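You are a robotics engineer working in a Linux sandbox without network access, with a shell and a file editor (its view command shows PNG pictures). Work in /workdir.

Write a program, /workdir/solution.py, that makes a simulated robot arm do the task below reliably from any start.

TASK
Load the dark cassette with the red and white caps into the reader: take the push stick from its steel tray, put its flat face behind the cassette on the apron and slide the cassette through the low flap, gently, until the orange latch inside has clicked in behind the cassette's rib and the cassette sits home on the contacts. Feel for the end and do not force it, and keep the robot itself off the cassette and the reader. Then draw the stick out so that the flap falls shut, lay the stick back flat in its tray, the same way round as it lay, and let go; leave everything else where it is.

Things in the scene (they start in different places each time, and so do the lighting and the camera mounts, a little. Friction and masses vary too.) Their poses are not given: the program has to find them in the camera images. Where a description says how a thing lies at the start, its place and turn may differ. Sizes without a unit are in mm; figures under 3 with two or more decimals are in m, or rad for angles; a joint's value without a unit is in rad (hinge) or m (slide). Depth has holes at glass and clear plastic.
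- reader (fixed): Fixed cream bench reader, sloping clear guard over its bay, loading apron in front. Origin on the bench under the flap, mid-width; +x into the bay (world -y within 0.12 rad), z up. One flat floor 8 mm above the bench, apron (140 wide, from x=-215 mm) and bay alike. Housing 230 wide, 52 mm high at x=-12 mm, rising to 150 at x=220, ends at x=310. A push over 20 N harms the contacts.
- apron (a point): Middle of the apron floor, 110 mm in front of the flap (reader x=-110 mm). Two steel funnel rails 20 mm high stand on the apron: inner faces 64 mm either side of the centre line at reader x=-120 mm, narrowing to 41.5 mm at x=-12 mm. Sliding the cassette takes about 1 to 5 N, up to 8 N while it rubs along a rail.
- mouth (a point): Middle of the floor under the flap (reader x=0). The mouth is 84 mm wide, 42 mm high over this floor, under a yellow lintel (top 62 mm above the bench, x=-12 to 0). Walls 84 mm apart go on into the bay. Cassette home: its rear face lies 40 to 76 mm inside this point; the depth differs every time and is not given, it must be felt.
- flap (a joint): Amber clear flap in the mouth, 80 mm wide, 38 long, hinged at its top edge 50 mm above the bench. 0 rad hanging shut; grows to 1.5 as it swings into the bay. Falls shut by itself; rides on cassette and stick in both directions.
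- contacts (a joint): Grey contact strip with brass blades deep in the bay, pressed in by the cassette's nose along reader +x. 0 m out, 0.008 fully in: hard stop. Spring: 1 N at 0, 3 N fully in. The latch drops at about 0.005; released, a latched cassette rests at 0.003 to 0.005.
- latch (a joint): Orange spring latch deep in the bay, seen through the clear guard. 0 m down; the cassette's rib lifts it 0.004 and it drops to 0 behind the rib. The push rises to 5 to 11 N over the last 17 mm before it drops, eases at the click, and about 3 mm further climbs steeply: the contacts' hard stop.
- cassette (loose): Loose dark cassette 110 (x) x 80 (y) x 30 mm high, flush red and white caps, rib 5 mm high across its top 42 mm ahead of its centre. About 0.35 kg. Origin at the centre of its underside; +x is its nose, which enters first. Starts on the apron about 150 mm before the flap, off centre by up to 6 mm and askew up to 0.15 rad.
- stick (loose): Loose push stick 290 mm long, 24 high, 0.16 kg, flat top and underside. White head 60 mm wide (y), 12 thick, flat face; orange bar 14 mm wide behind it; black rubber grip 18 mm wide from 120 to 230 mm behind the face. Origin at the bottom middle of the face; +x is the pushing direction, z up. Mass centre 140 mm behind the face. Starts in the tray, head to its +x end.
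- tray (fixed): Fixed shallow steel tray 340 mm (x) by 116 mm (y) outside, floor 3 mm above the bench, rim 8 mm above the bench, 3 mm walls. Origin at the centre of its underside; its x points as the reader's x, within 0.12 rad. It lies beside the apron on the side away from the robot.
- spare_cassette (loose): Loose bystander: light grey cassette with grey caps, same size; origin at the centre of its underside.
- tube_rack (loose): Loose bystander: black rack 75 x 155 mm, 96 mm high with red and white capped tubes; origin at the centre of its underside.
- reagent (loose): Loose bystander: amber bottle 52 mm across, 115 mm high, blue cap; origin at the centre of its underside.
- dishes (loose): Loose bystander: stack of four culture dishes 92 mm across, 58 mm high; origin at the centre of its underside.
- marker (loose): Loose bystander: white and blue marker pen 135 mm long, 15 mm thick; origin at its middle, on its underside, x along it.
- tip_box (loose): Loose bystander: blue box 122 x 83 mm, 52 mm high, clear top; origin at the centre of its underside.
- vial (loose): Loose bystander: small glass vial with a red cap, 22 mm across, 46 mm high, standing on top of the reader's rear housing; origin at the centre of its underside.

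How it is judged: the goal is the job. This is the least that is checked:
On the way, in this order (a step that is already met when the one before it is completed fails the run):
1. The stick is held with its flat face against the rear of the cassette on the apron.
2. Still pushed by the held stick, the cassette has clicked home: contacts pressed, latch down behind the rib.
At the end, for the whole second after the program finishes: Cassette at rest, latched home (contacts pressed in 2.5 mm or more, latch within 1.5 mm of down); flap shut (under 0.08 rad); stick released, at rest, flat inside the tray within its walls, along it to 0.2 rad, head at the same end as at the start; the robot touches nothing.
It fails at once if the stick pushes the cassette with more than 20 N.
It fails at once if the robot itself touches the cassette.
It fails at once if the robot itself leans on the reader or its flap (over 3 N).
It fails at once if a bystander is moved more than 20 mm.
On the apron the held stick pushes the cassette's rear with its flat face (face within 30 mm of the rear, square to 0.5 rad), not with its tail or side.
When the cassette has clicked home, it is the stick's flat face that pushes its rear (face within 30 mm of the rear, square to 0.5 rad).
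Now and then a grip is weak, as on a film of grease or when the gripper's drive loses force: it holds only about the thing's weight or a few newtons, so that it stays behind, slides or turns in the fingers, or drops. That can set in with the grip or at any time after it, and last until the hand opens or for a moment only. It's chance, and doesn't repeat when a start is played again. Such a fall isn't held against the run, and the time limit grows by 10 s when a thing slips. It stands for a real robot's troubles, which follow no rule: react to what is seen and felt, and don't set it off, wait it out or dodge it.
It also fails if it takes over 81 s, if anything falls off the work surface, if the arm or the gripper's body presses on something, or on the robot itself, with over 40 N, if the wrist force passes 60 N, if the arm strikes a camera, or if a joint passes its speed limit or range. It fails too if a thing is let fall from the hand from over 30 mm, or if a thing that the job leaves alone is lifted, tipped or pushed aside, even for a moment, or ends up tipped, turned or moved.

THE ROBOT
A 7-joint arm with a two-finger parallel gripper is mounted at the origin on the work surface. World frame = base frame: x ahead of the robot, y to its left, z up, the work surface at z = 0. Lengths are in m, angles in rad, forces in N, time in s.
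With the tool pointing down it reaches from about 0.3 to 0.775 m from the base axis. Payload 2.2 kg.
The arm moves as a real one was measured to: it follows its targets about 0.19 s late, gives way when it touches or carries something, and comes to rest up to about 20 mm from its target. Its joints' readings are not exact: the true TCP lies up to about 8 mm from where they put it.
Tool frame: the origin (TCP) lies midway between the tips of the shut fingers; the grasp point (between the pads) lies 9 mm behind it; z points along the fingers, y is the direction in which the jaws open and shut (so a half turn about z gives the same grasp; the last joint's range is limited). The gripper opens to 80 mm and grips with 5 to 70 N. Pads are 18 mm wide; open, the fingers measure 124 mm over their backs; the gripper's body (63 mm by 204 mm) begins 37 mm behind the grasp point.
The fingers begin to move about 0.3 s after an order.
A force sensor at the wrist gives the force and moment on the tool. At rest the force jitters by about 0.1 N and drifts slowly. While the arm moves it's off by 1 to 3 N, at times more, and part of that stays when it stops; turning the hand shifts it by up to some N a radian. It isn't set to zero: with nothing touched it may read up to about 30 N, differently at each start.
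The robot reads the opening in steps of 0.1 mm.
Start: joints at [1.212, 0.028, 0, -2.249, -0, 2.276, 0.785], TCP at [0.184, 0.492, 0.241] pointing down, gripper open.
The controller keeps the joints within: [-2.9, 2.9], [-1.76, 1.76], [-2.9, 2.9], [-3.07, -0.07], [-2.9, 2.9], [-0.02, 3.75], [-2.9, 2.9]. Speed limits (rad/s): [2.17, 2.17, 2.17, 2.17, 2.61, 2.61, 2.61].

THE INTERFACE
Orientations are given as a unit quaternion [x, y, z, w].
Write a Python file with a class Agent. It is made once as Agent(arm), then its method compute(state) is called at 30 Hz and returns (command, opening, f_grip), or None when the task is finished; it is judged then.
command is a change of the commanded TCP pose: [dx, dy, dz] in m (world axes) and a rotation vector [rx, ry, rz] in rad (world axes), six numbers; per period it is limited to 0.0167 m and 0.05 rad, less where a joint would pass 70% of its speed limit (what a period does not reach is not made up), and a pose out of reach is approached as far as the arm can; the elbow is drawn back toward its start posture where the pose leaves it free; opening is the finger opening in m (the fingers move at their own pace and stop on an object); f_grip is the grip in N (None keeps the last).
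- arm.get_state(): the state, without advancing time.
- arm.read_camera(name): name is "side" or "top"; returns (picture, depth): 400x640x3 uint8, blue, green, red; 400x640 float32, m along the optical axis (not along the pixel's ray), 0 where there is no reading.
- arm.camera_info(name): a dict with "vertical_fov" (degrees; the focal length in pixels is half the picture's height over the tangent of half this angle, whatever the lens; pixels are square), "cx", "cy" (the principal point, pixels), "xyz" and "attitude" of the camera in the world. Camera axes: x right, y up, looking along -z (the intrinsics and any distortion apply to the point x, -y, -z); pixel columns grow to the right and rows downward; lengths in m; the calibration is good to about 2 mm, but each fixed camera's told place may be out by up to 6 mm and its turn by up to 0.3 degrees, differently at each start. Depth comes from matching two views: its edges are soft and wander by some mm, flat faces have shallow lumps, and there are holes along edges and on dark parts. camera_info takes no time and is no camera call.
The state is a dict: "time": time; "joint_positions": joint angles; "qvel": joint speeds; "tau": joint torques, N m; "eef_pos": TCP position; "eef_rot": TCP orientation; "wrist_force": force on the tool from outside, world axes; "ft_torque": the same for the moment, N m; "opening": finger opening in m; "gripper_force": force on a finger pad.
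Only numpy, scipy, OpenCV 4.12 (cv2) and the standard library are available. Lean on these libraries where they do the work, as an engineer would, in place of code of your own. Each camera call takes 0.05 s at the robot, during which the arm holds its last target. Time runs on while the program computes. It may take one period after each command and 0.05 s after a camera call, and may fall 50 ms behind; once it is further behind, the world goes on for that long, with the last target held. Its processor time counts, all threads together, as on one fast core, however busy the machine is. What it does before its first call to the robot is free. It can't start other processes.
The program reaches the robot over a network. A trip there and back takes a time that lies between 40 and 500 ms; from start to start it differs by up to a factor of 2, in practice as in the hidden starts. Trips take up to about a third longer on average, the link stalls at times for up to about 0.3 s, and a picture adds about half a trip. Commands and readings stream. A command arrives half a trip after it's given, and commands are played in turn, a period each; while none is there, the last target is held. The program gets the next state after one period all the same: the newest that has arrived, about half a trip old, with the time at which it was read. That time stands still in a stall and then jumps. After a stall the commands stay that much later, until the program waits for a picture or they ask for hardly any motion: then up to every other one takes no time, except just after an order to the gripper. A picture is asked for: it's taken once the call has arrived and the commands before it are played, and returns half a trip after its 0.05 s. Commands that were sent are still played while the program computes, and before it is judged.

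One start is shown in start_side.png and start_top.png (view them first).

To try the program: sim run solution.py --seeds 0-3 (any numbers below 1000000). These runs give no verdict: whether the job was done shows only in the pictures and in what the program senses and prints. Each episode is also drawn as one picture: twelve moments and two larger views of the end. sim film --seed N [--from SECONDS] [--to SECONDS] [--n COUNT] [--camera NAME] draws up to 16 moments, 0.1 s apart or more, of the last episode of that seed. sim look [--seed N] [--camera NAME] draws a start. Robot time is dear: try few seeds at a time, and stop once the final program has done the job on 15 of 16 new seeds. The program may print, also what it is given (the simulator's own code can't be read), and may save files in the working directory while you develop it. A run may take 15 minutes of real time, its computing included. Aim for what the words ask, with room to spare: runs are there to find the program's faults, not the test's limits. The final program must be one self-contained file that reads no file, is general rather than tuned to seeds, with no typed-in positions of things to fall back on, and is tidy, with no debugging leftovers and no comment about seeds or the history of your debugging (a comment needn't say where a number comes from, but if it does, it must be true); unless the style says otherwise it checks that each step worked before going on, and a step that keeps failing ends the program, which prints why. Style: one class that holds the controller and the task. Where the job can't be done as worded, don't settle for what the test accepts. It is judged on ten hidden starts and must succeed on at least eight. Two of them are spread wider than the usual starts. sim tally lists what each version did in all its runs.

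View /workdir/start_side.png

View /workdir/start_top.png

```bash
cd /workdir; ls -la; sim --help; sim run --help; sim film --help; sim look --help; python3 -V; nproc
```

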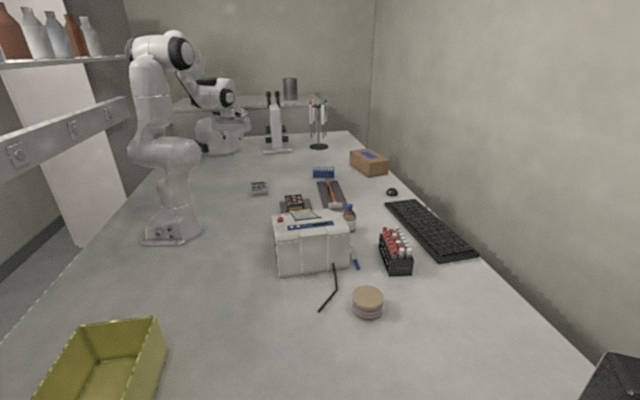

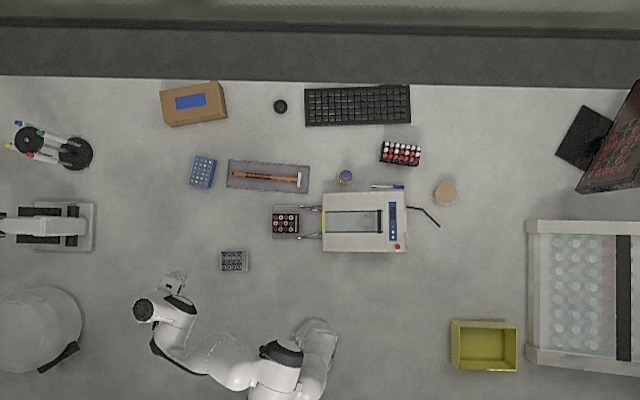

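```text
total 680
drwxr-xr-x  3 agent agent   4096 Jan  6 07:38 .
drwxr-xr-x 23 root  root    4096 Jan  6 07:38 ..
drwxr-xr-x  2 agent agent   4096 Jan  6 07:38 pics
-rw-r--r--  1 agent agent 324856 Jan  1  1970 start_side.png
-rw-r--r--  1 agent agent 352675 Jan  1  1970 start_top.png
usage: sim [-h] {run,look,film,tally} ...

positional arguments:
  {run,look,film,tally}

options:
  -h, --help            show this help message and exit
usage: sim run [-h] [--seeds SEEDS] [--film] program

positional arguments:
  program

options:
  -h, --help     show this help message and exit
  --seeds SEEDS
  --film
usage: sim film [-h] [--seed SEED] [--from START] [--to STOP] [--n N]
                [--camera CAMERA]

options:
  -h, --help       show this help message and exit
  --seed SEED
  --from START
  --to STOP
  --n N
  --camera CAMERA
usage: sim look [-h] [--seed SEED] [--camera CAMERA]

options:
  -h, --help       show this help message and exit
  --seed SEED
  --camera CAMERA
Python 3.13.15
4
```

```bash
cd /workdir; mkdir -p data; cat > cap.py <<'E'
import numpy as np, pickle, time, os
class Agent:
    def __init__(s, arm):
        s.arm=arm; s.n=0
    def compute(s, st):
        d={'st':st}
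        for c in ('top','side'):
            d[c]=[s.arm.read_camera(c) for _ in range(6 if c=='top' else 3)]
            d[c+'_info']=s.arm.camera_info(c)
            print(c,d[c+'_info'], s.arm.get_state()['time'])
        print(st)
        pickle.dump(d,open('/workdir/data/c_%d.pkl'%(time.time()*1000),'wb'))
        return None
E
time sim run cap.py --seeds 0-1; ls -la data pics; sim tally
```

```text
seed 0: ran (3.64 s)
  peaks (forces smoothed over 0.04 s; joint_speed as a share of its limit): {'wrist_N': 0.04, 'joint_speed': 0.0}
  printed:
    top {'vertical_fov': 48.71791841463735, 'cx': 321.6555264398531, 'cy': 207.10169939506238, 'xyz': array([ 0.43013791, -0.03934027,  1.81348335]), 'attitude': array([-0.02230751,  0.02309769,  0.7093269 , -0.70414787])} 1.4917
    side {'vertical_fov': 66.54794208831164, 'cx': 318.0029789292938, 'cy': 195.24853079580794, 'xyz': array([ 0.37292231, -1.12388799,  0.63092144]), 'attitude': array([ 0.53261055, -0.04393515, -0.06146334,  0.84298159])} 2.275
    {'time': 0.0, 'joint_positions': array([ 1.21189347e+00,  3.13945576e-02,  1.12584552e-04, -2.24798176e+00,
           -1.03796083e-06,  2.27624812e+00,  7.85412163e-01]), 'qvel': array([-9.86461936e-04, -4.93436099e-04, -7.43169156e-04,  4.97789734e-04,
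            6.59515132e-04,  1.37380997e-03, -8.66040566e-05]), 'tau': array([-9.24043023e-03, -2.98315798e+01,  4.04111752e-02,  2.10960509e+01,
            4.74225610e-01,  2.35301574e+00, -6.67166369e-02]), 'eef_pos': array([0.18433022, 0.49151848, 0.23953121]), 'eef_rot': array([ 0.82193433,  0.56958011, -0.00128635,  0.00088977]), 'wrist_force': array([  7.11046363,  13.88847833, -23.27737265]), 'ft_torque': array([ 0.34844069, -0.43795575, -0.15625043]), 'gripper_force': 0.0, 'opening': 0.080512}
seed 1: ran (3.62 s)
  peaks (forces smoothed over 0.04 s; joint_speed as a share of its limit): {'wrist_N': 0.04, 'joint_speed': 0.0}
  printed:
    top {'vertical_fov': 48.71791841463735, 'cx': 321.6555264398531, 'cy': 207.10169939506238, 'xyz': array([ 0.41263189, -0.02876772,  1.83454275]), 'attitude': array([-0.02597259,  0.02392564,  0.71379719, -0.69946162])} 1.4667
    side {'vertical_fov': 66.54794208831164, 'cx': 318.0029789292938, 'cy': 195.24853079580794, 'xyz': array([ 0.372489  , -1.10955908,  0.64533979]), 'attitude': array([ 0.52753429, -0.03331009, -0.07702584,  0.84537863])} 2.2417
    {'time': 0.0, 'joint_positions': array([ 1.21190131e+00,  3.14017432e-02,  1.01649982e-04, -2.24798956e+00,
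            1.17694416e-06,  2.27626886e+00,  7.85396665e-01]), 'qvel': array([-0.00084904, -0.00014443,  0.0010498 ,  0.00131079,  0.00077748,
            0.00066047,  0.00018264]), 'tau': array([-7.70937855e-03, -2.98201873e+01,  4.58879549e-02,  2.11096124e+01,
            4.84373886e-01,  2.35739125e+00, -6.68950125e-02]), 'eef_pos': array([0.18433179, 0.49151865, 0.23952588]), 'eef_rot': array([ 0.82193121,  0.56958462, -0.00128438,  0.00088757]), 'wrist_force': array([  2.12960364, -13.08188948,  -5.99811148]), 'ft_torque': array([-0.14842899,  0.0424648 , -0.15708453]), 'gripper_force': 0.0, 'opening': 0.080512}
2 run
data:
total 31520
drwxr-xr-x 2 agent agent     4096 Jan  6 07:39 .
drwxr-xr-x 4 agent agent     4096 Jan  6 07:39 ..
-rw-r--r-- 1 agent agent 16130074 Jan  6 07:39 c_1799221157530.pkl
-rw-r--r-- 1 agent agent 16130074 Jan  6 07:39 c_1799221157702.pkl

pics:
total 8
drwxr-xr-x 2 agent agent 4096 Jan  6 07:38 .
drwxr-xr-x 4 agent agent 4096 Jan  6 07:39 ..
version 1, cap.py: 2 runs, on seeds 0-1; peak wrist force 0 N, highest fall 0 mm, largest shift of a thing to be left alone 0 mm
The program as it stands hasn't run.

real	0m5.415s
user	0m0.020s
sys	0m0.008s
```

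```bash
cd /workdir; sim run cap.py --seeds 2-9 | grep -v "^ " ; cat > v.py <<'E'
import numpy as np, pickle, glob, cv2
from scipy.spatial.transform import Rotation as R
fs=sorted(glob.glob('data/c_*.pkl'))
def cloud(dep,info):
    f=200/np.tan(np.radians(info['vertical_fov'])/2)
    v,u=np.mgrid[:400,:640]
    p=np.stack([(u-info['cx'])/f*dep,-(v-info['cy'])/f*dep,-dep],-1)
    return p@R.from_quat(info['attitude']).as_matrix().T+info['xyz']
if __name__=='__main__':
  d=pickle.load(open(fs[0],'rb'))
  im=np.mean([a for a,b in d['top']],0).astype(np.uint8)
  D=np.array([b for a,b in d['top']]); D[D==0]=np.nan
  dep=np.nanmean(D,0); P=cloud(dep,d['top_info'])
  print('std',np.nanmedian(np.nanstd(D,0)))
  sl=np.s_[140:270,210:420]
  z=np.nan_to_num(P[...,2],nan=-1)
  zi=cv2.applyColorMap(np.clip((z+.02)/.1*255,0,255).astype(np.uint8),cv2.COLORMAP_JET); zi[z==-1]=0
  cv2.imwrite('a.png',np.vstack([cv2.resize(x[sl],None,fx=6,fy=6,interpolation=cv2.INTER_CUBIC if i==0 else 0) for i,x in enumerate((im,zi))]))
  cv2.imwrite('b.png',np.vstack([cv2.resize(np.mean([a for a,b in d['side']],0).astype(np.uint8)[160:290,230:430],None,fx=6,fy=6,interpolation=cv2.INTER_CUBIC),cv2.resize(d['top'][0][0][140:270,210:410],None,fx=6,fy=6,interpolation=0)]))
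E
python3 v.py; sim look --seed 0; ls pics
```

View /workdir/a.png

View /workdir/b.png

```text
seed 2: ran (3.17 s)
seed 3: ran (2.95 s)
seed 4: ran (3.27 s)
seed 5: ran (3.74 s)
seed 6: ran (3.13 s)
seed 7: ran (2.98 s)
seed 8: ran (3.09 s)
seed 9: ran (3.63 s)
8 run
std 0.004375923
picture: /workdir/pics/look_1.png
look_1.png
/workdir/v.py:13: RuntimeWarning: Mean of empty slice
  dep=np.nanmean(D,0); P=cloud(dep,d['top_info'])
numpy/lib/_nanfunctions_impl.py:2015: RuntimeWarning: Degrees of freedom <= 0 for slice.
  var = nanvar(a, axis=axis, dtype=dtype, out=out, ddof=ddof,
```

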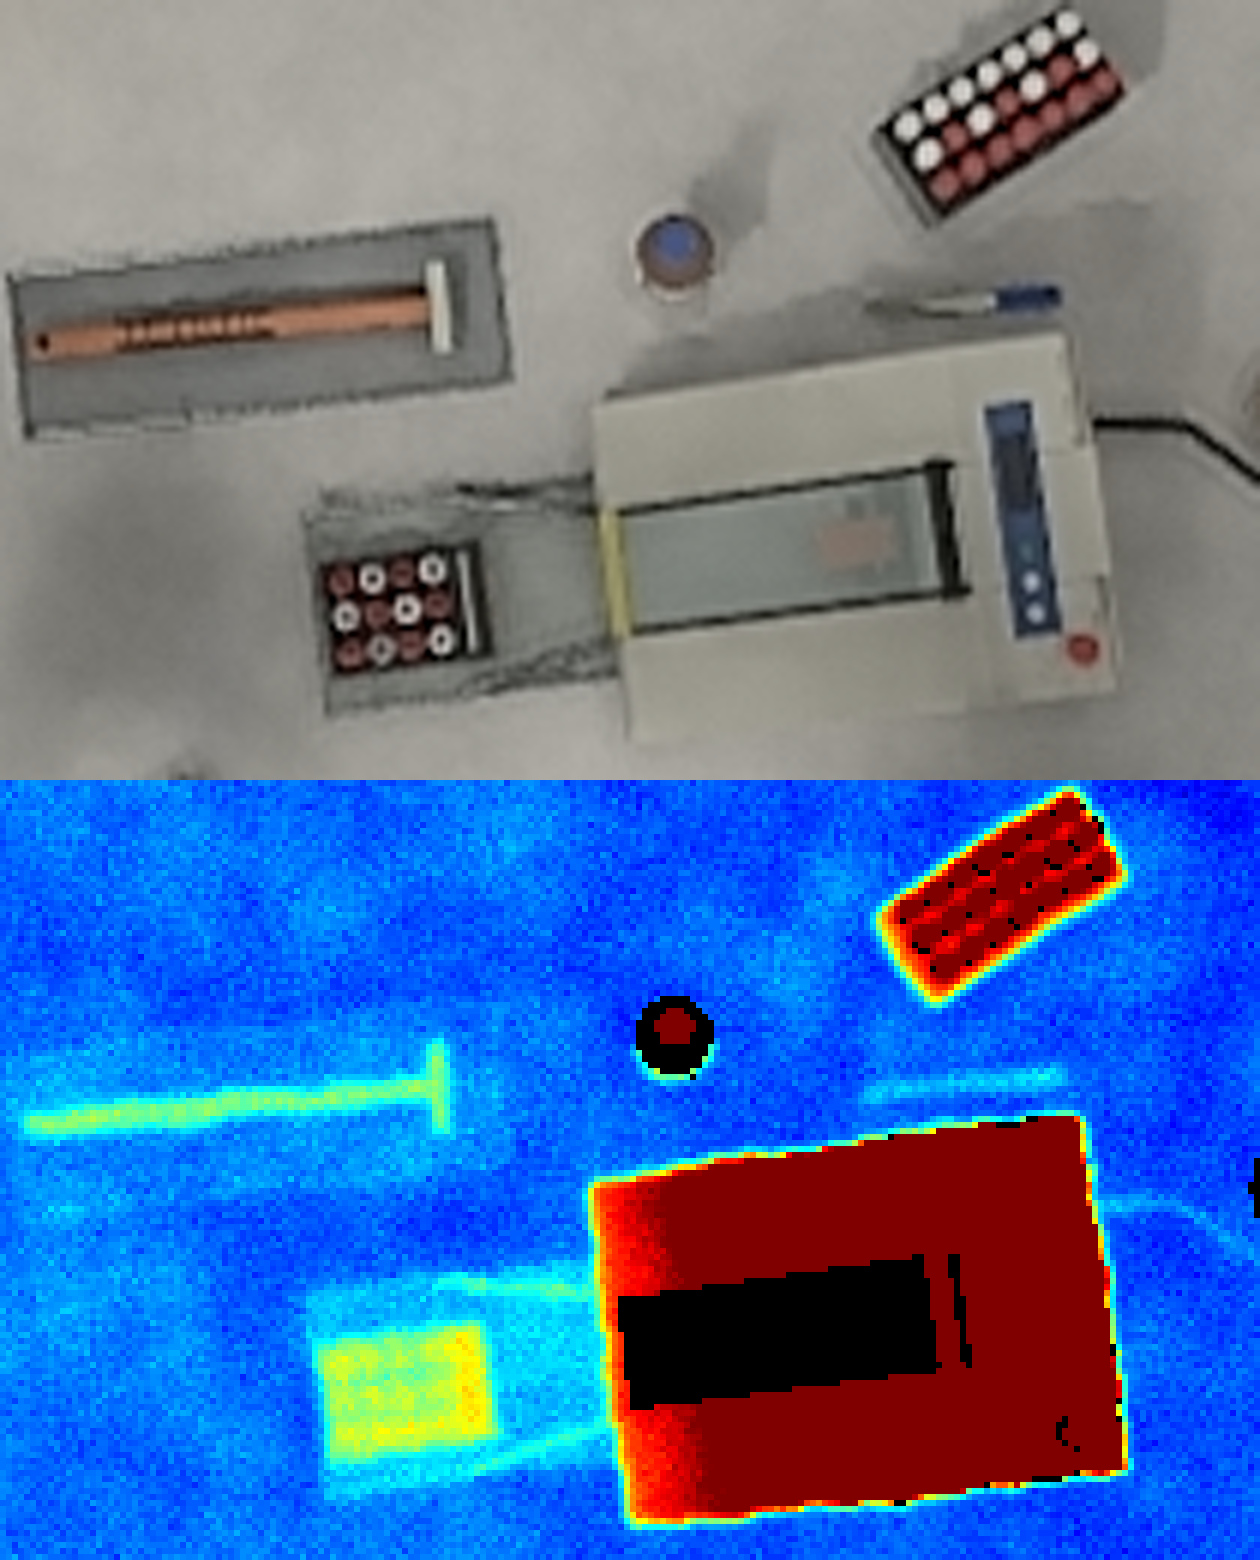

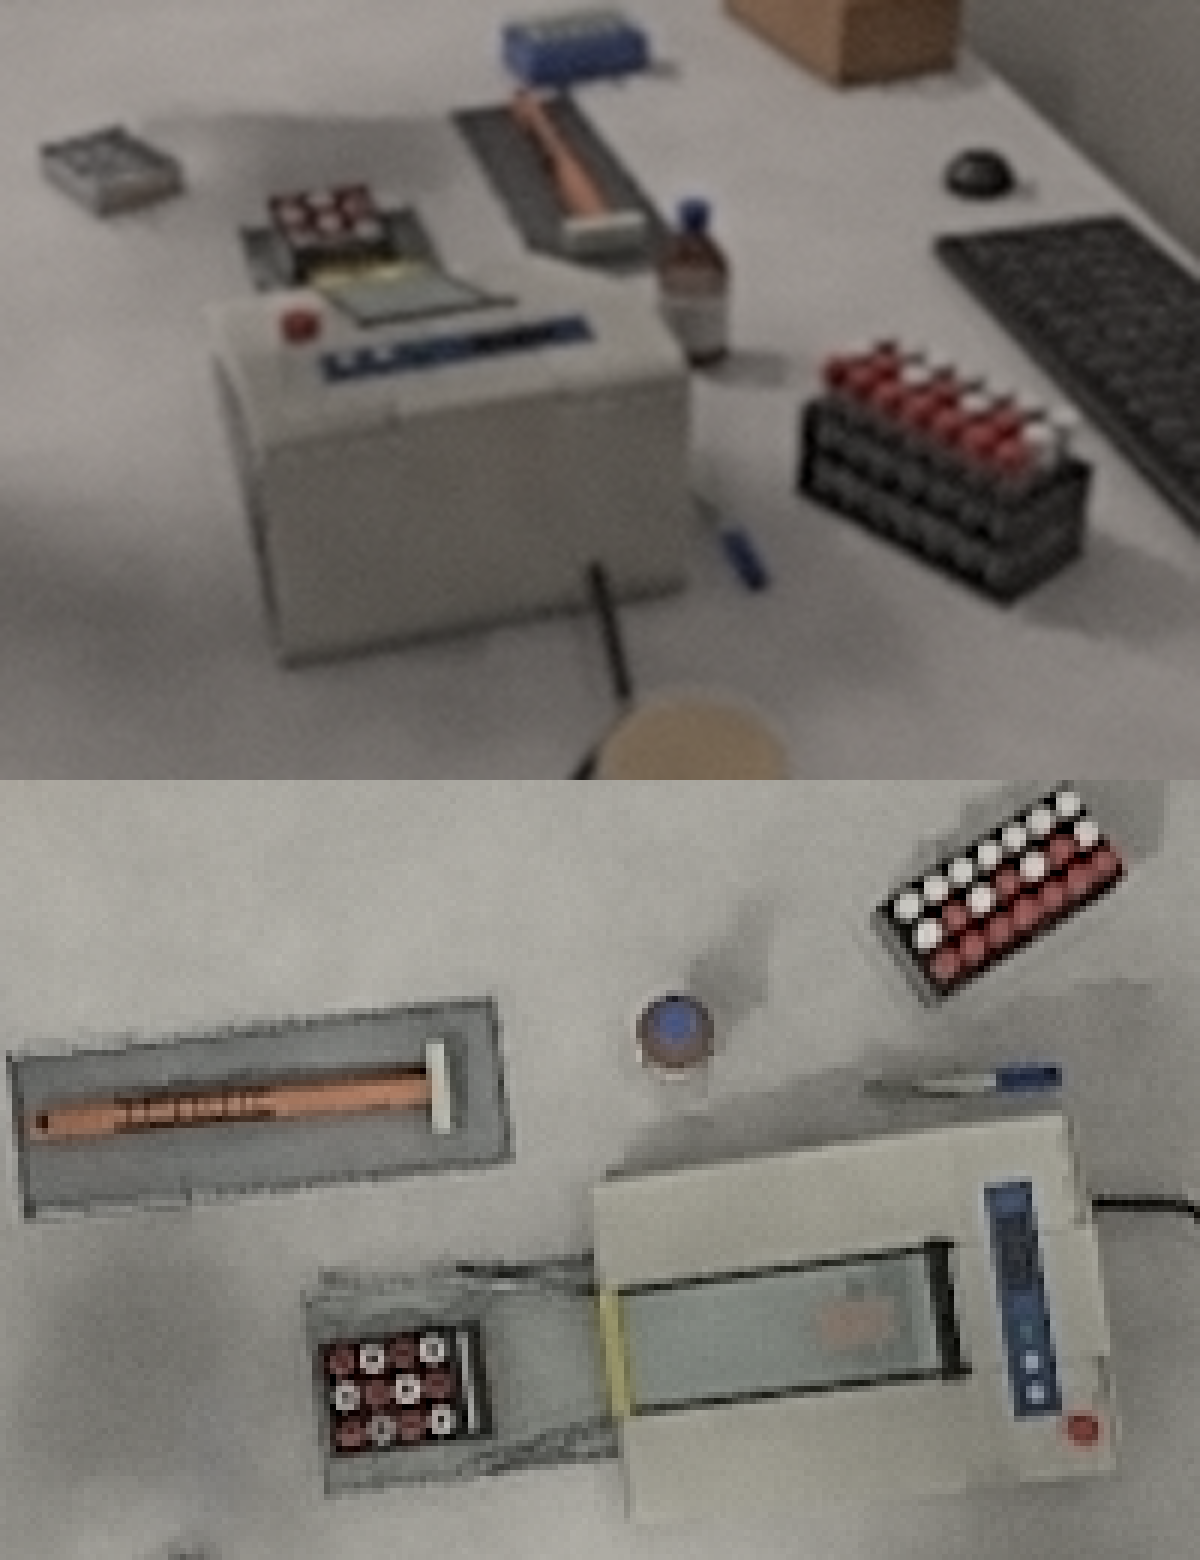

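```bash
cd /workdir; cat > v2.py <<'E'
from v import *
import warnings; warnings.simplefilter('ignore')
def proj(P,info):
    f=200/np.tan(np.radians(info['vertical_fov'])/2)
    p=(P-info['xyz'])@R.from_quat(info['attitude']).as_matrix()
    return info['cx']+f*p[...,0]/-p[...,2], info['cy']-f*p[...,1]/-p[...,2]
out=[]
for f in fs:
    d=pickle.load(open(f,'rb'))
    X,Y=np.meshgrid(np.arange(.9,.2,-.0015),np.arange(.6,-.5,-.0015),indexing='ij')
    u,v=proj(np.stack([X,Y,X*0+.02],-1),d['top_info'])
    im=cv2.remap(d['top'][0][0],u.astype('f4'),v.astype('f4'),cv2.INTER_CUBIC)
    out.append(im)
    D=np.array([b for a,b in d['top']]); D[D==0]=np.nan
    P=cloud(np.nanmean(D,0),d['top_info']).reshape(-1,3)
    m=(abs(P[:,2])<.02)&(abs(P[:,1])<.6)&(P[:,0]>.2)&(P[:,0]<.85); Q=P[m]
    for _ in range(4):
        A=np.c_[Q[:,:2]-[.5,.1],np.ones(len(Q))]; c=np.linalg.lstsq(A,Q[:,2])[0]; r=Q[:,2]-A@c; Q=Q[abs(r)<.007]
    print(c.round(4), r.std(), d['top_info']['xyz'])
cv2.imwrite('a.png',np.vstack([np.hstack(out[i:i+2]) for i in range(0,10,2)]))
E
python3 v2.py
```

View /workdir/a.png

View /workdir/pics/look_1.png

```text
[-0.0017  0.0052  0.0028] 0.0026785949185718413 [ 0.41263189 -0.02876772  1.83454275]
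[-0.0007  0.0013 -0.0032] 0.0025311027267269233 [ 0.43013791 -0.03934027  1.81348335]
[-0.0007 -0.003   0.0009] 0.002590707081672754 [ 0.43709101 -0.02861067  1.84076249]
[-0.0013 -0.0001 -0.008 ] 0.0026390879945999987 [ 0.41368796 -0.04187063  1.83793161]
[0.0027 0.0001 0.0053] 0.002598564454596649 [ 0.42406129 -0.01181242  1.83985215]
[-0.      0.0014 -0.0016] 0.0026416230520195073 [ 0.42258518 -0.01692462  1.82560447]
[0.0009 0.0011 0.0013] 0.002643203213667261 [ 0.44458477 -0.02030382  1.83041828]
[ 0.0026 -0.0039 -0.0024] 0.002595792294105137 [ 0.4497518  -0.04292243  1.82801336]
[ 0.004  -0.0005 -0.0025] 0.0025898503075584313 [ 0.40942818 -0.0381948   1.818559  ]
[0.0014 0.0002 0.0015] 0.0026195198552717808 [ 0.42299782 -0.02946333  1.83923473]
```

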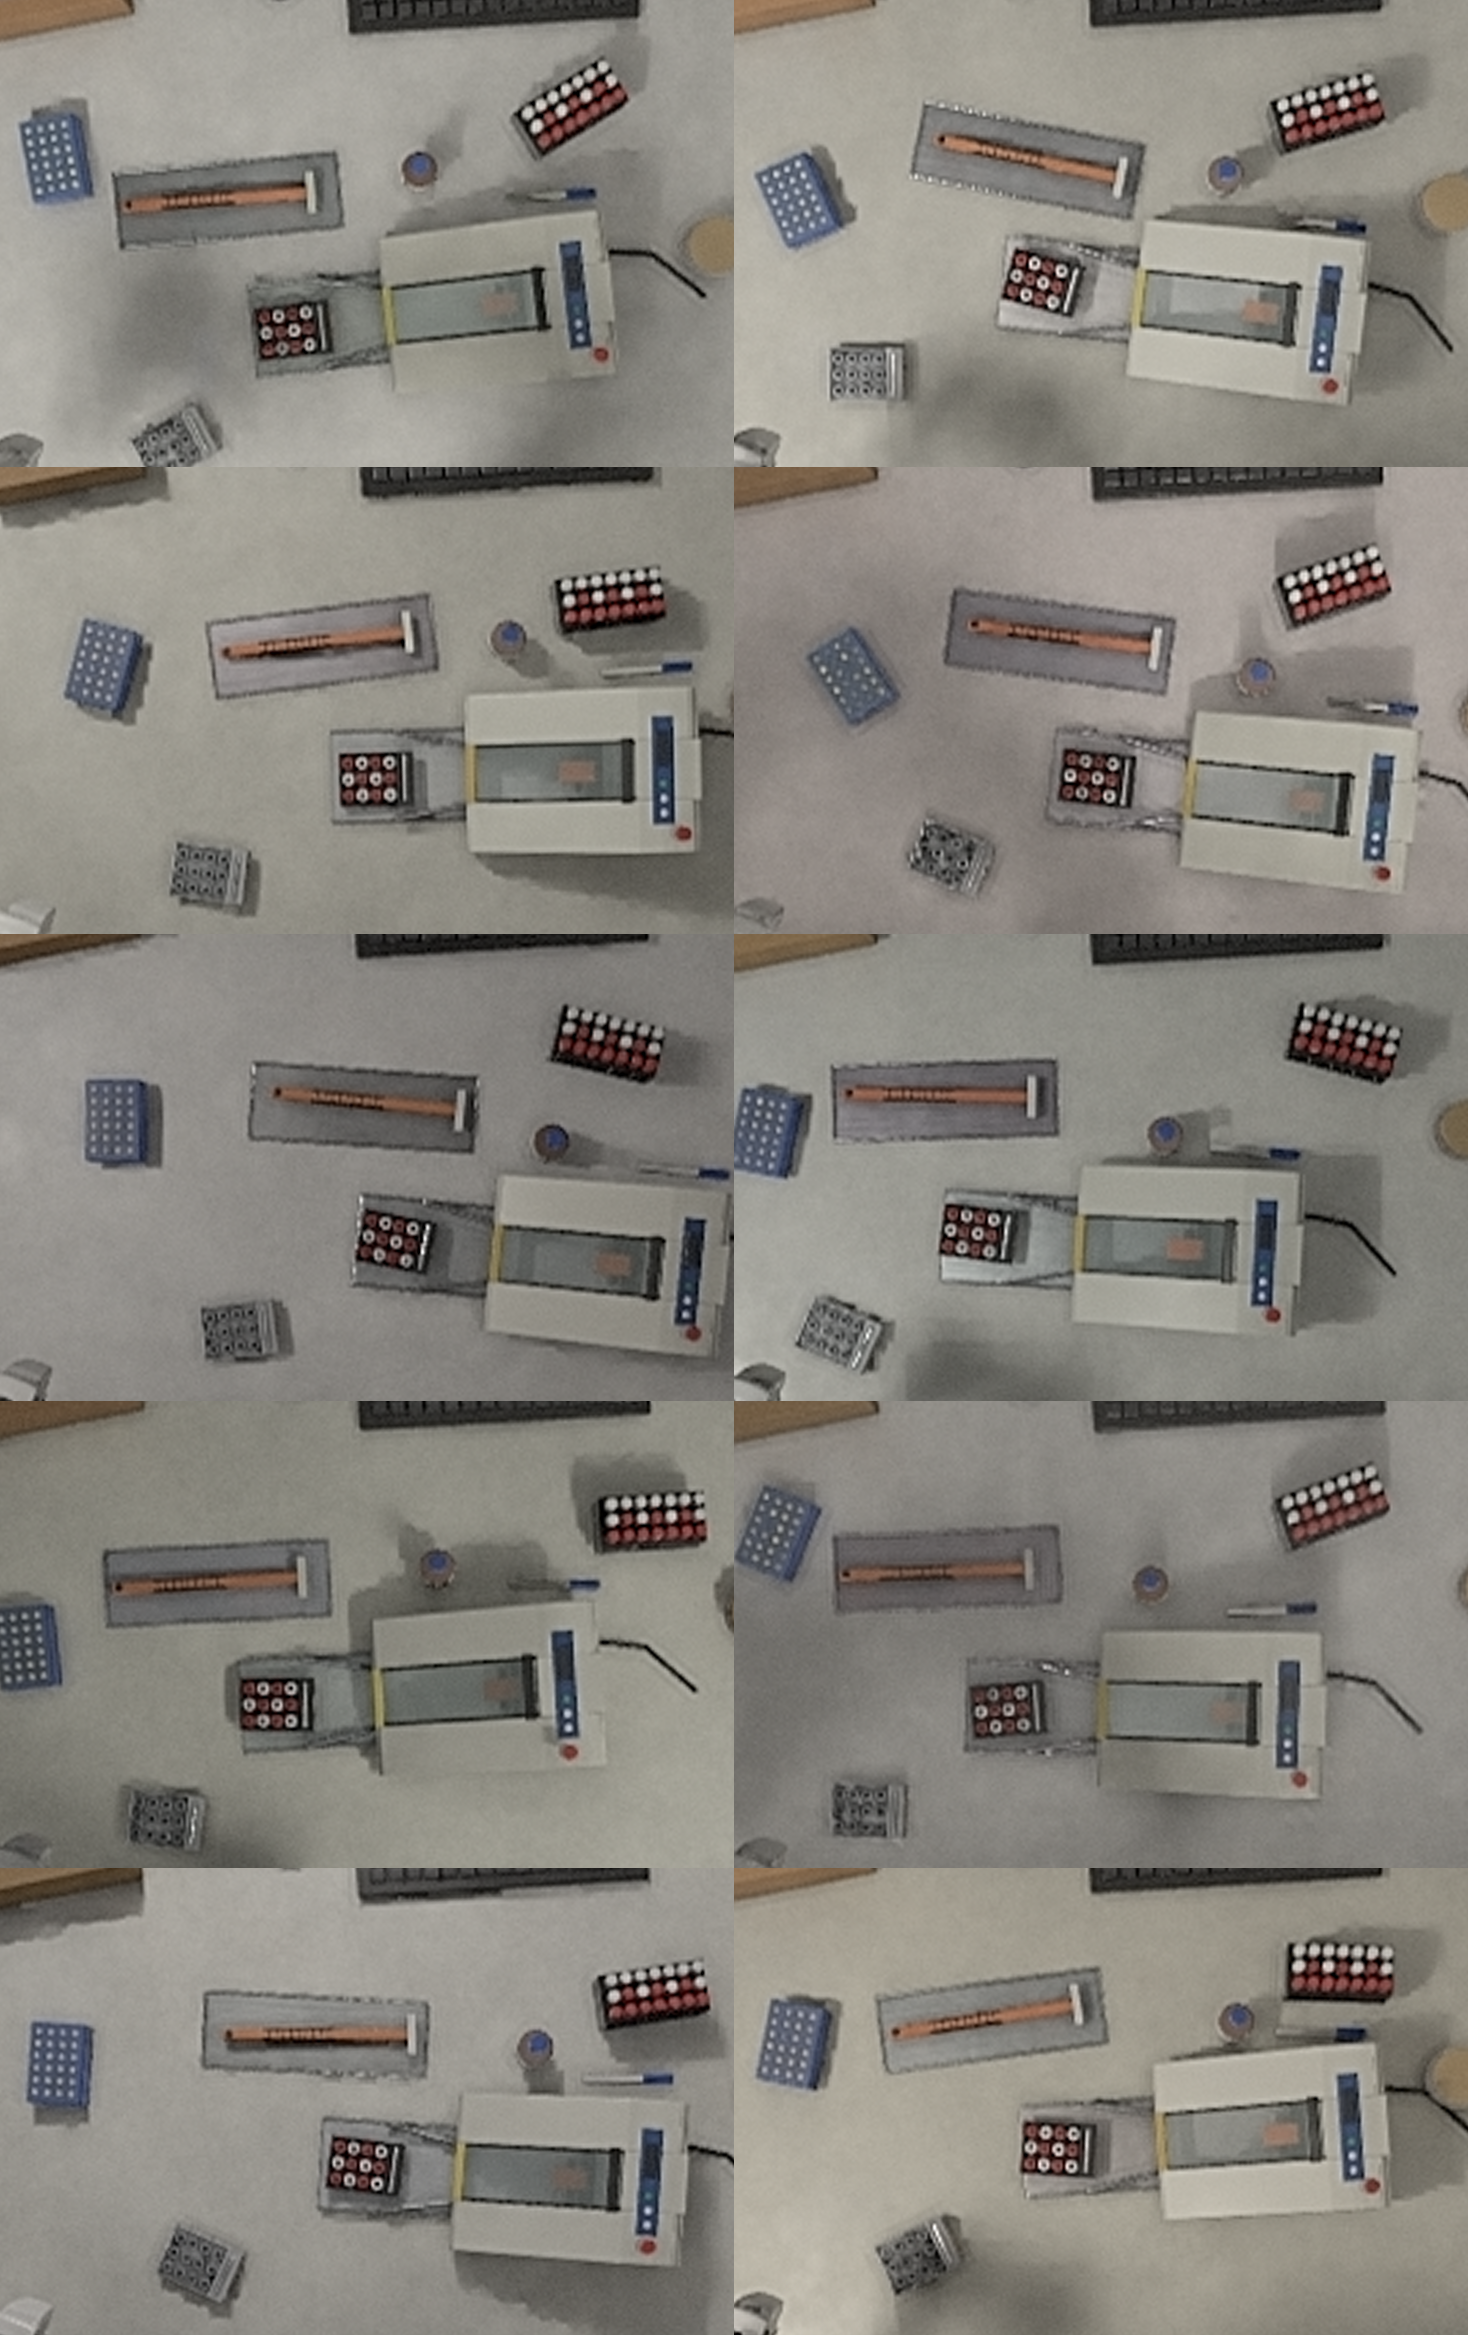

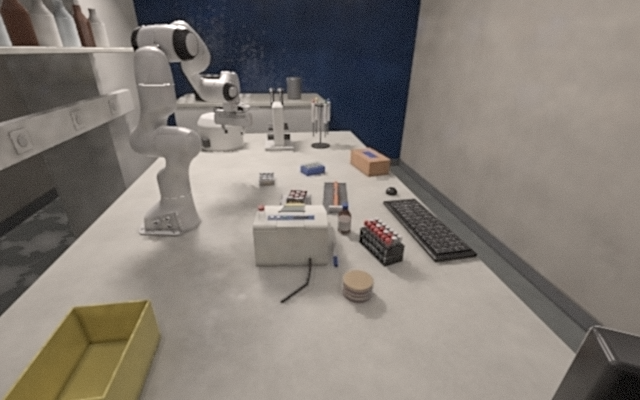

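```bash
cd /workdir; cat > v3.py <<'E'
from v import *
import warnings; warnings.simplefilter('ignore')
out=[]
for f in fs[:10]:
    d=pickle.load(open(f,'rb'))
    im=np.mean([a for a,b in d['top'][:2]],0).astype('f4')
    ref=np.median(im[100:300,200:450].reshape(-1,3),0); print(ref)
    n=im/ref; b,g,r=n[...,0],n[...,1],n[...,2]
    o=(r-g)/(r+g+b+.3)*3; y=(g-b)/(r+g+b+.3)*3
    sl=np.s_[135:260,200:400]
    out.append(np.hstack([np.clip(im[sl],0,255),np.clip(np.stack([o*0,y*400,o*400],-1)[sl],0,255)]).astype('u1'))
    if f==fs[0]:
        np.set_printoptions(precision=2,suppress=True,linewidth=200)
        print(o[185:196,272:287],y[185:196,272:287],o[230:236,306:316],y[230:236,306:316],sep='\n')
cv2.imwrite('a.png',cv2.resize(np.vstack([np.hstack(out[i:i+2]) for i in range(0,10,2)]),None,fx=2.3,fy=2.3))
E
python3 v3.py
```

View /workdir/a.png

```text
[137.  144.5 146.5]
[[-0.02 -0.02 -0.02 -0.01 -0.01 -0.02 -0.01 -0.01 -0.02 -0.02 -0.02 -0.02 -0.03 -0.03 -0.03]
 [-0.01 -0.   -0.    0.    0.    0.    0.    0.01  0.   -0.01 -0.02 -0.02 -0.02 -0.03 -0.03]
 [ 0.03  0.04  0.05  0.06  0.08  0.08  0.09  0.09  0.08  0.01 -0.01 -0.02 -0.02 -0.03 -0.02]
 [ 0.14  0.18  0.19  0.22  0.29  0.31  0.47  0.58  0.67  0.06  0.01 -0.01 -0.02 -0.04 -0.03]
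 [ 0.31  0.32  0.34  0.36  0.38  0.36  0.36  0.32  0.33  0.12  0.03  0.   -0.01 -0.03 -0.02]
 [ 0.32  0.32  0.33  0.31  0.33  0.31  0.31  0.27  0.23  0.16  0.05  0.02 -0.01 -0.02 -0.03]
 [ 0.3   0.3   0.3   0.31  0.32  0.32  0.32  0.29  0.25  0.19  0.06  0.02 -0.01 -0.02 -0.03]
 [ 0.3   0.31  0.31  0.31  0.3   0.3   0.29  0.27  0.23  0.18  0.06  0.02 -0.   -0.02 -0.02]
 [ 0.28  0.27  0.28  0.25  0.25  0.25  0.24  0.23  0.2   0.17  0.03  0.01 -0.01 -0.02 -0.03]
 [ 0.26  0.26  0.25  0.2   0.2   0.2   0.21  0.22  0.17  0.14  0.02 -0.   -0.02 -0.02 -0.02]
 [ 0.14  0.12  0.12  0.11  0.11  0.11  0.09  0.08  0.07  0.06  0.   -0.01 -0.02 -0.02 -0.02]]
[[-0.02 -0.03 -0.03 -0.03 -0.03 -0.02 -0.02 -0.02  0.01 -0.   -0.01 -0.01  0.03  0.02 -0.01]
 [-0.02 -0.02 -0.02 -0.02 -0.02 -0.02 -0.01  0.    0.03  0.    0.   -0.    0.02  0.02 -0.  ]
 [ 0.    0.01  0.01  0.01  0.03  0.03  0.05  0.07  0.1   0.02  0.01  0.    0.02  0.03  0.  ]
 [ 0.07  0.08  0.09  0.11  0.15  0.18  0.27  0.38  0.03  0.05  0.02  0.    0.01  0.04  0.01]
 [ 0.15  0.16  0.17  0.17  0.19  0.18  0.18  0.17  0.22  0.08  0.03  0.01  0.01  0.04  0.  ]
 [ 0.14  0.14  0.14  0.13  0.15  0.14  0.14  0.12  0.12  0.09  0.03  0.02  0.01  0.04  0.01]
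 [ 0.12  0.13  0.12  0.13  0.14  0.14  0.14  0.13  0.12  0.12  0.04  0.02  0.01  0.04  0.02]
 [ 0.13  0.13  0.13  0.13  0.13  0.13  0.12  0.12  0.11  0.1   0.03  0.02  0.01  0.03  0.01]
 [ 0.11  0.11  0.12  0.1   0.1   0.1   0.11  0.1   0.09  0.12  0.03  0.01  0.    0.02  0.02]
 [ 0.11  0.12  0.11  0.08  0.08  0.08  0.08  0.11  0.09  0.14  0.01  0.01  0.    0.02  0.01]
 [ 0.05  0.04  0.04  0.04  0.03  0.03  0.03  0.03  0.03  0.08  0.01  0.    0.    0.02  0.01]]
[[-0.03 -0.03 -0.02 -0.    0.01  0.01  0.01 -0.   -0.03 -0.04]
 [-0.03 -0.03 -0.02 -0.    0.01  0.01  0.01 -0.   -0.02 -0.04]
 [-0.03 -0.03 -0.02 -0.01  0.01  0.01  0.01  0.   -0.02 -0.03]
 [-0.03 -0.03 -0.02 -0.01  0.    0.01  0.01  0.   -0.02 -0.03]
 [-0.03 -0.03 -0.02 -0.02  0.    0.01  0.01  0.   -0.01 -0.03]
 [-0.03 -0.03 -0.02 -0.01  0.01  0.    0.01  0.   -0.01 -0.03]]
[[ 0.01  0.03  0.09  0.19  0.23  0.23  0.23  0.26  0.14  0.06]
 [ 0.01  0.03  0.08  0.16  0.21  0.24  0.23  0.26  0.15  0.06]
 [ 0.01  0.02  0.06  0.13  0.2   0.23  0.24  0.24  0.15  0.07]
 [ 0.01  0.02  0.06  0.12  0.21  0.22  0.25  0.23  0.16  0.08]
 [ 0.    0.01  0.05  0.11  0.22  0.22  0.24  0.24  0.18  0.09]
 [-0.    0.01  0.04  0.1   0.21  0.22  0.24  0.25  0.19  0.1 ]]
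[136.5 146.5 150. ]
[132.  140.5 143. ]
[132.  137.5 144. ]
[121. 125. 128.]
[125.  131.5 132. ]
[126.  135.5 137. ]
[123.5 128.5 131.5]
[138.5 145.  147.5]
[132.  144.  148.5]
```

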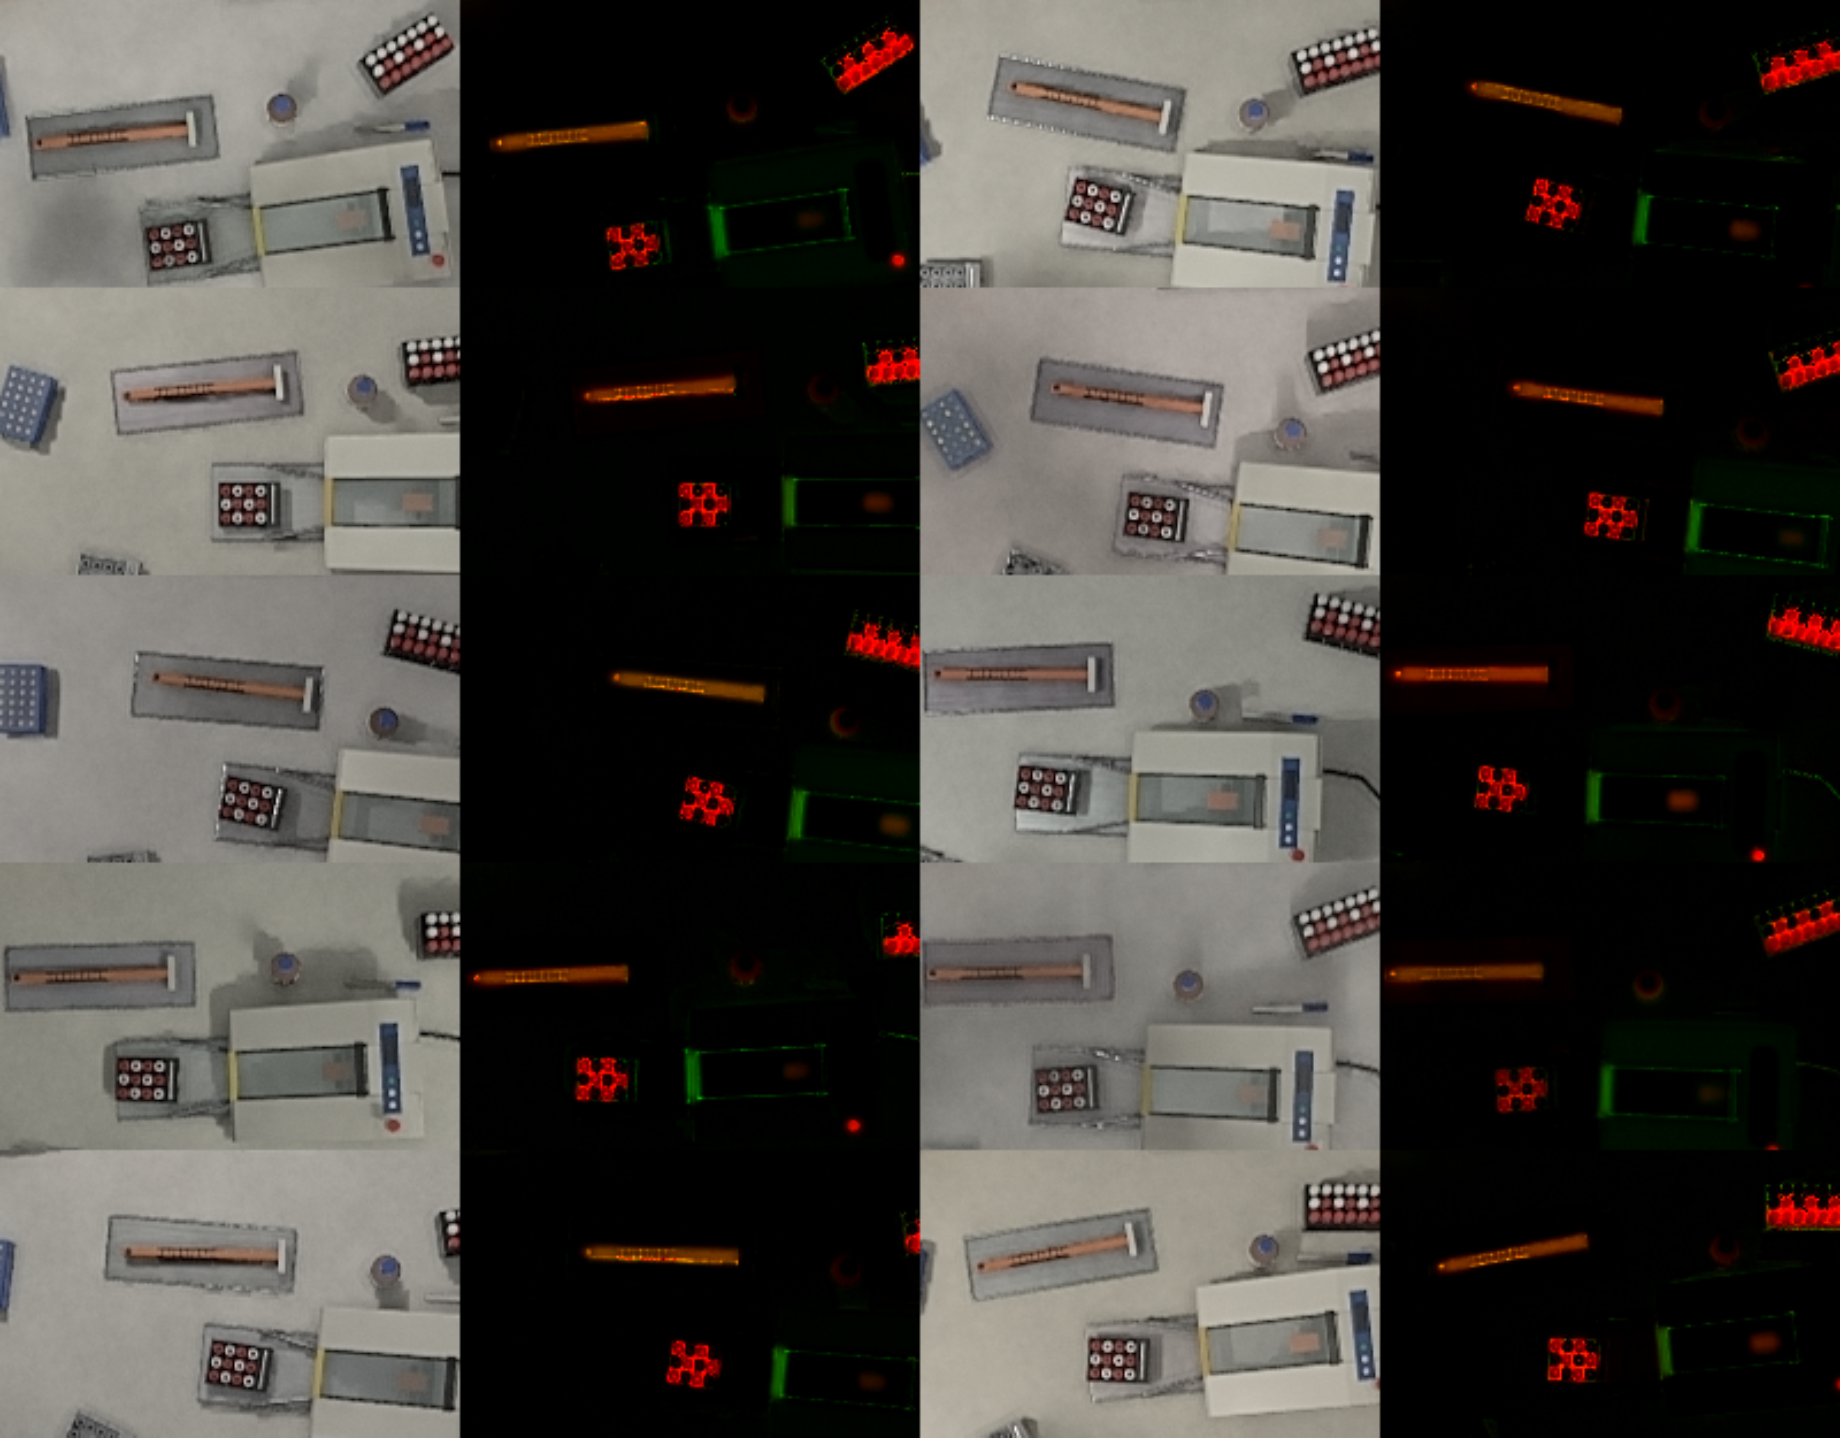

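```bash
cd /workdir; cat > ident.py <<'E'
import numpy as np, pickle, time
from scipy.spatial.transform import Rotation as R
class Agent:
    def __init__(s, arm):
        s.arm=arm; s.g=None; s.log=[]; s.pics=[]
    def compute(s, st):
        s.st=st
        if s.g is None:
            s.p=st['eef_pos'].copy(); s.R=R.from_quat(st['eef_rot']); s.g=s.run()
        r=next(s.g,None)
        if r is None:
            pickle.dump((s.log,s.pics,s.arm.camera_info('top')),open('/workdir/data/i_%d.pkl'%(time.time()*1000),'wb')); return None
        p,Q=r; c=np.r_[p-s.p,(Q*s.R.inv()).as_rotvec()]; s.p,s.R=p,Q
        s.log.append((st,p,Q.as_quat()))
        return c,0.06,None
    def mv(s,p,T,w=1.,lin=False):
        Q=R.from_euler('z',np.pi/2)*R.from_euler('x',np.pi); p0,R0=s.p,s.R; rv=(Q*R0.inv()).as_rotvec(); n=int(T*30)
        for i in range(1,n+1):
            a=i/n
            if not lin: a=a**3*(10-15*a+6*a*a)
            yield p0+a*(np.array(p)-p0), R.from_rotvec(rv*a)*R0
        for i in range(int(w*30)): yield s.p,s.R
    def run(s):
        yield from s.mv([.63,.27,.14],2.5)
        s.pics.append((s.st,s.arm.read_camera('top')))
        yield from s.mv([.63,.27,.08],1)
        yield from s.mv([.45,.35,.08],1.5)
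        s.pics.append((s.st,s.arm.read_camera('top')))
        yield from s.mv([.45,.2,.08],3,0,True)
        yield from s.mv([.45,.17,.08],3,1,True)
        s.pics.append((s.st,s.arm.read_camera('top')))
        yield from s.mv([.465,.17,.08],3,.5,True)
        yield from s.mv([.465,.17,.095],2,.5,True)
        yield from s.mv([.465,.17,.08],2,.5,True)
        yield from s.mv([.45,.35,.08],1.5)
E
sim run ident.py --seeds 0-1; python3 -c "import matplotlib; print(matplotlib.__version__)"
```

```text
seed 0: ran (28.27 s)
  peaks (forces smoothed over 0.04 s; joint_speed as a share of its limit): {'wrist_N': 0.95, 'joint_speed': 0.39}
seed 1: ran (28.38 s)
  peaks (forces smoothed over 0.04 s; joint_speed as a share of its limit): {'wrist_N': 0.92, 'joint_speed': 0.38}
seed 0 drawn, picture: /workdir/pics/film_12_0.png
seed 1 drawn, picture: /workdir/pics/film_12_1.png
2 run
Traceback (most recent call last):
  File "<string>", line 1, in <module>
    import matplotlib; print(matplotlib.__version__)
    ^^^^^^^^^^^^^^^^^
ModuleNotFoundError: No module named 'matplotlib'
```

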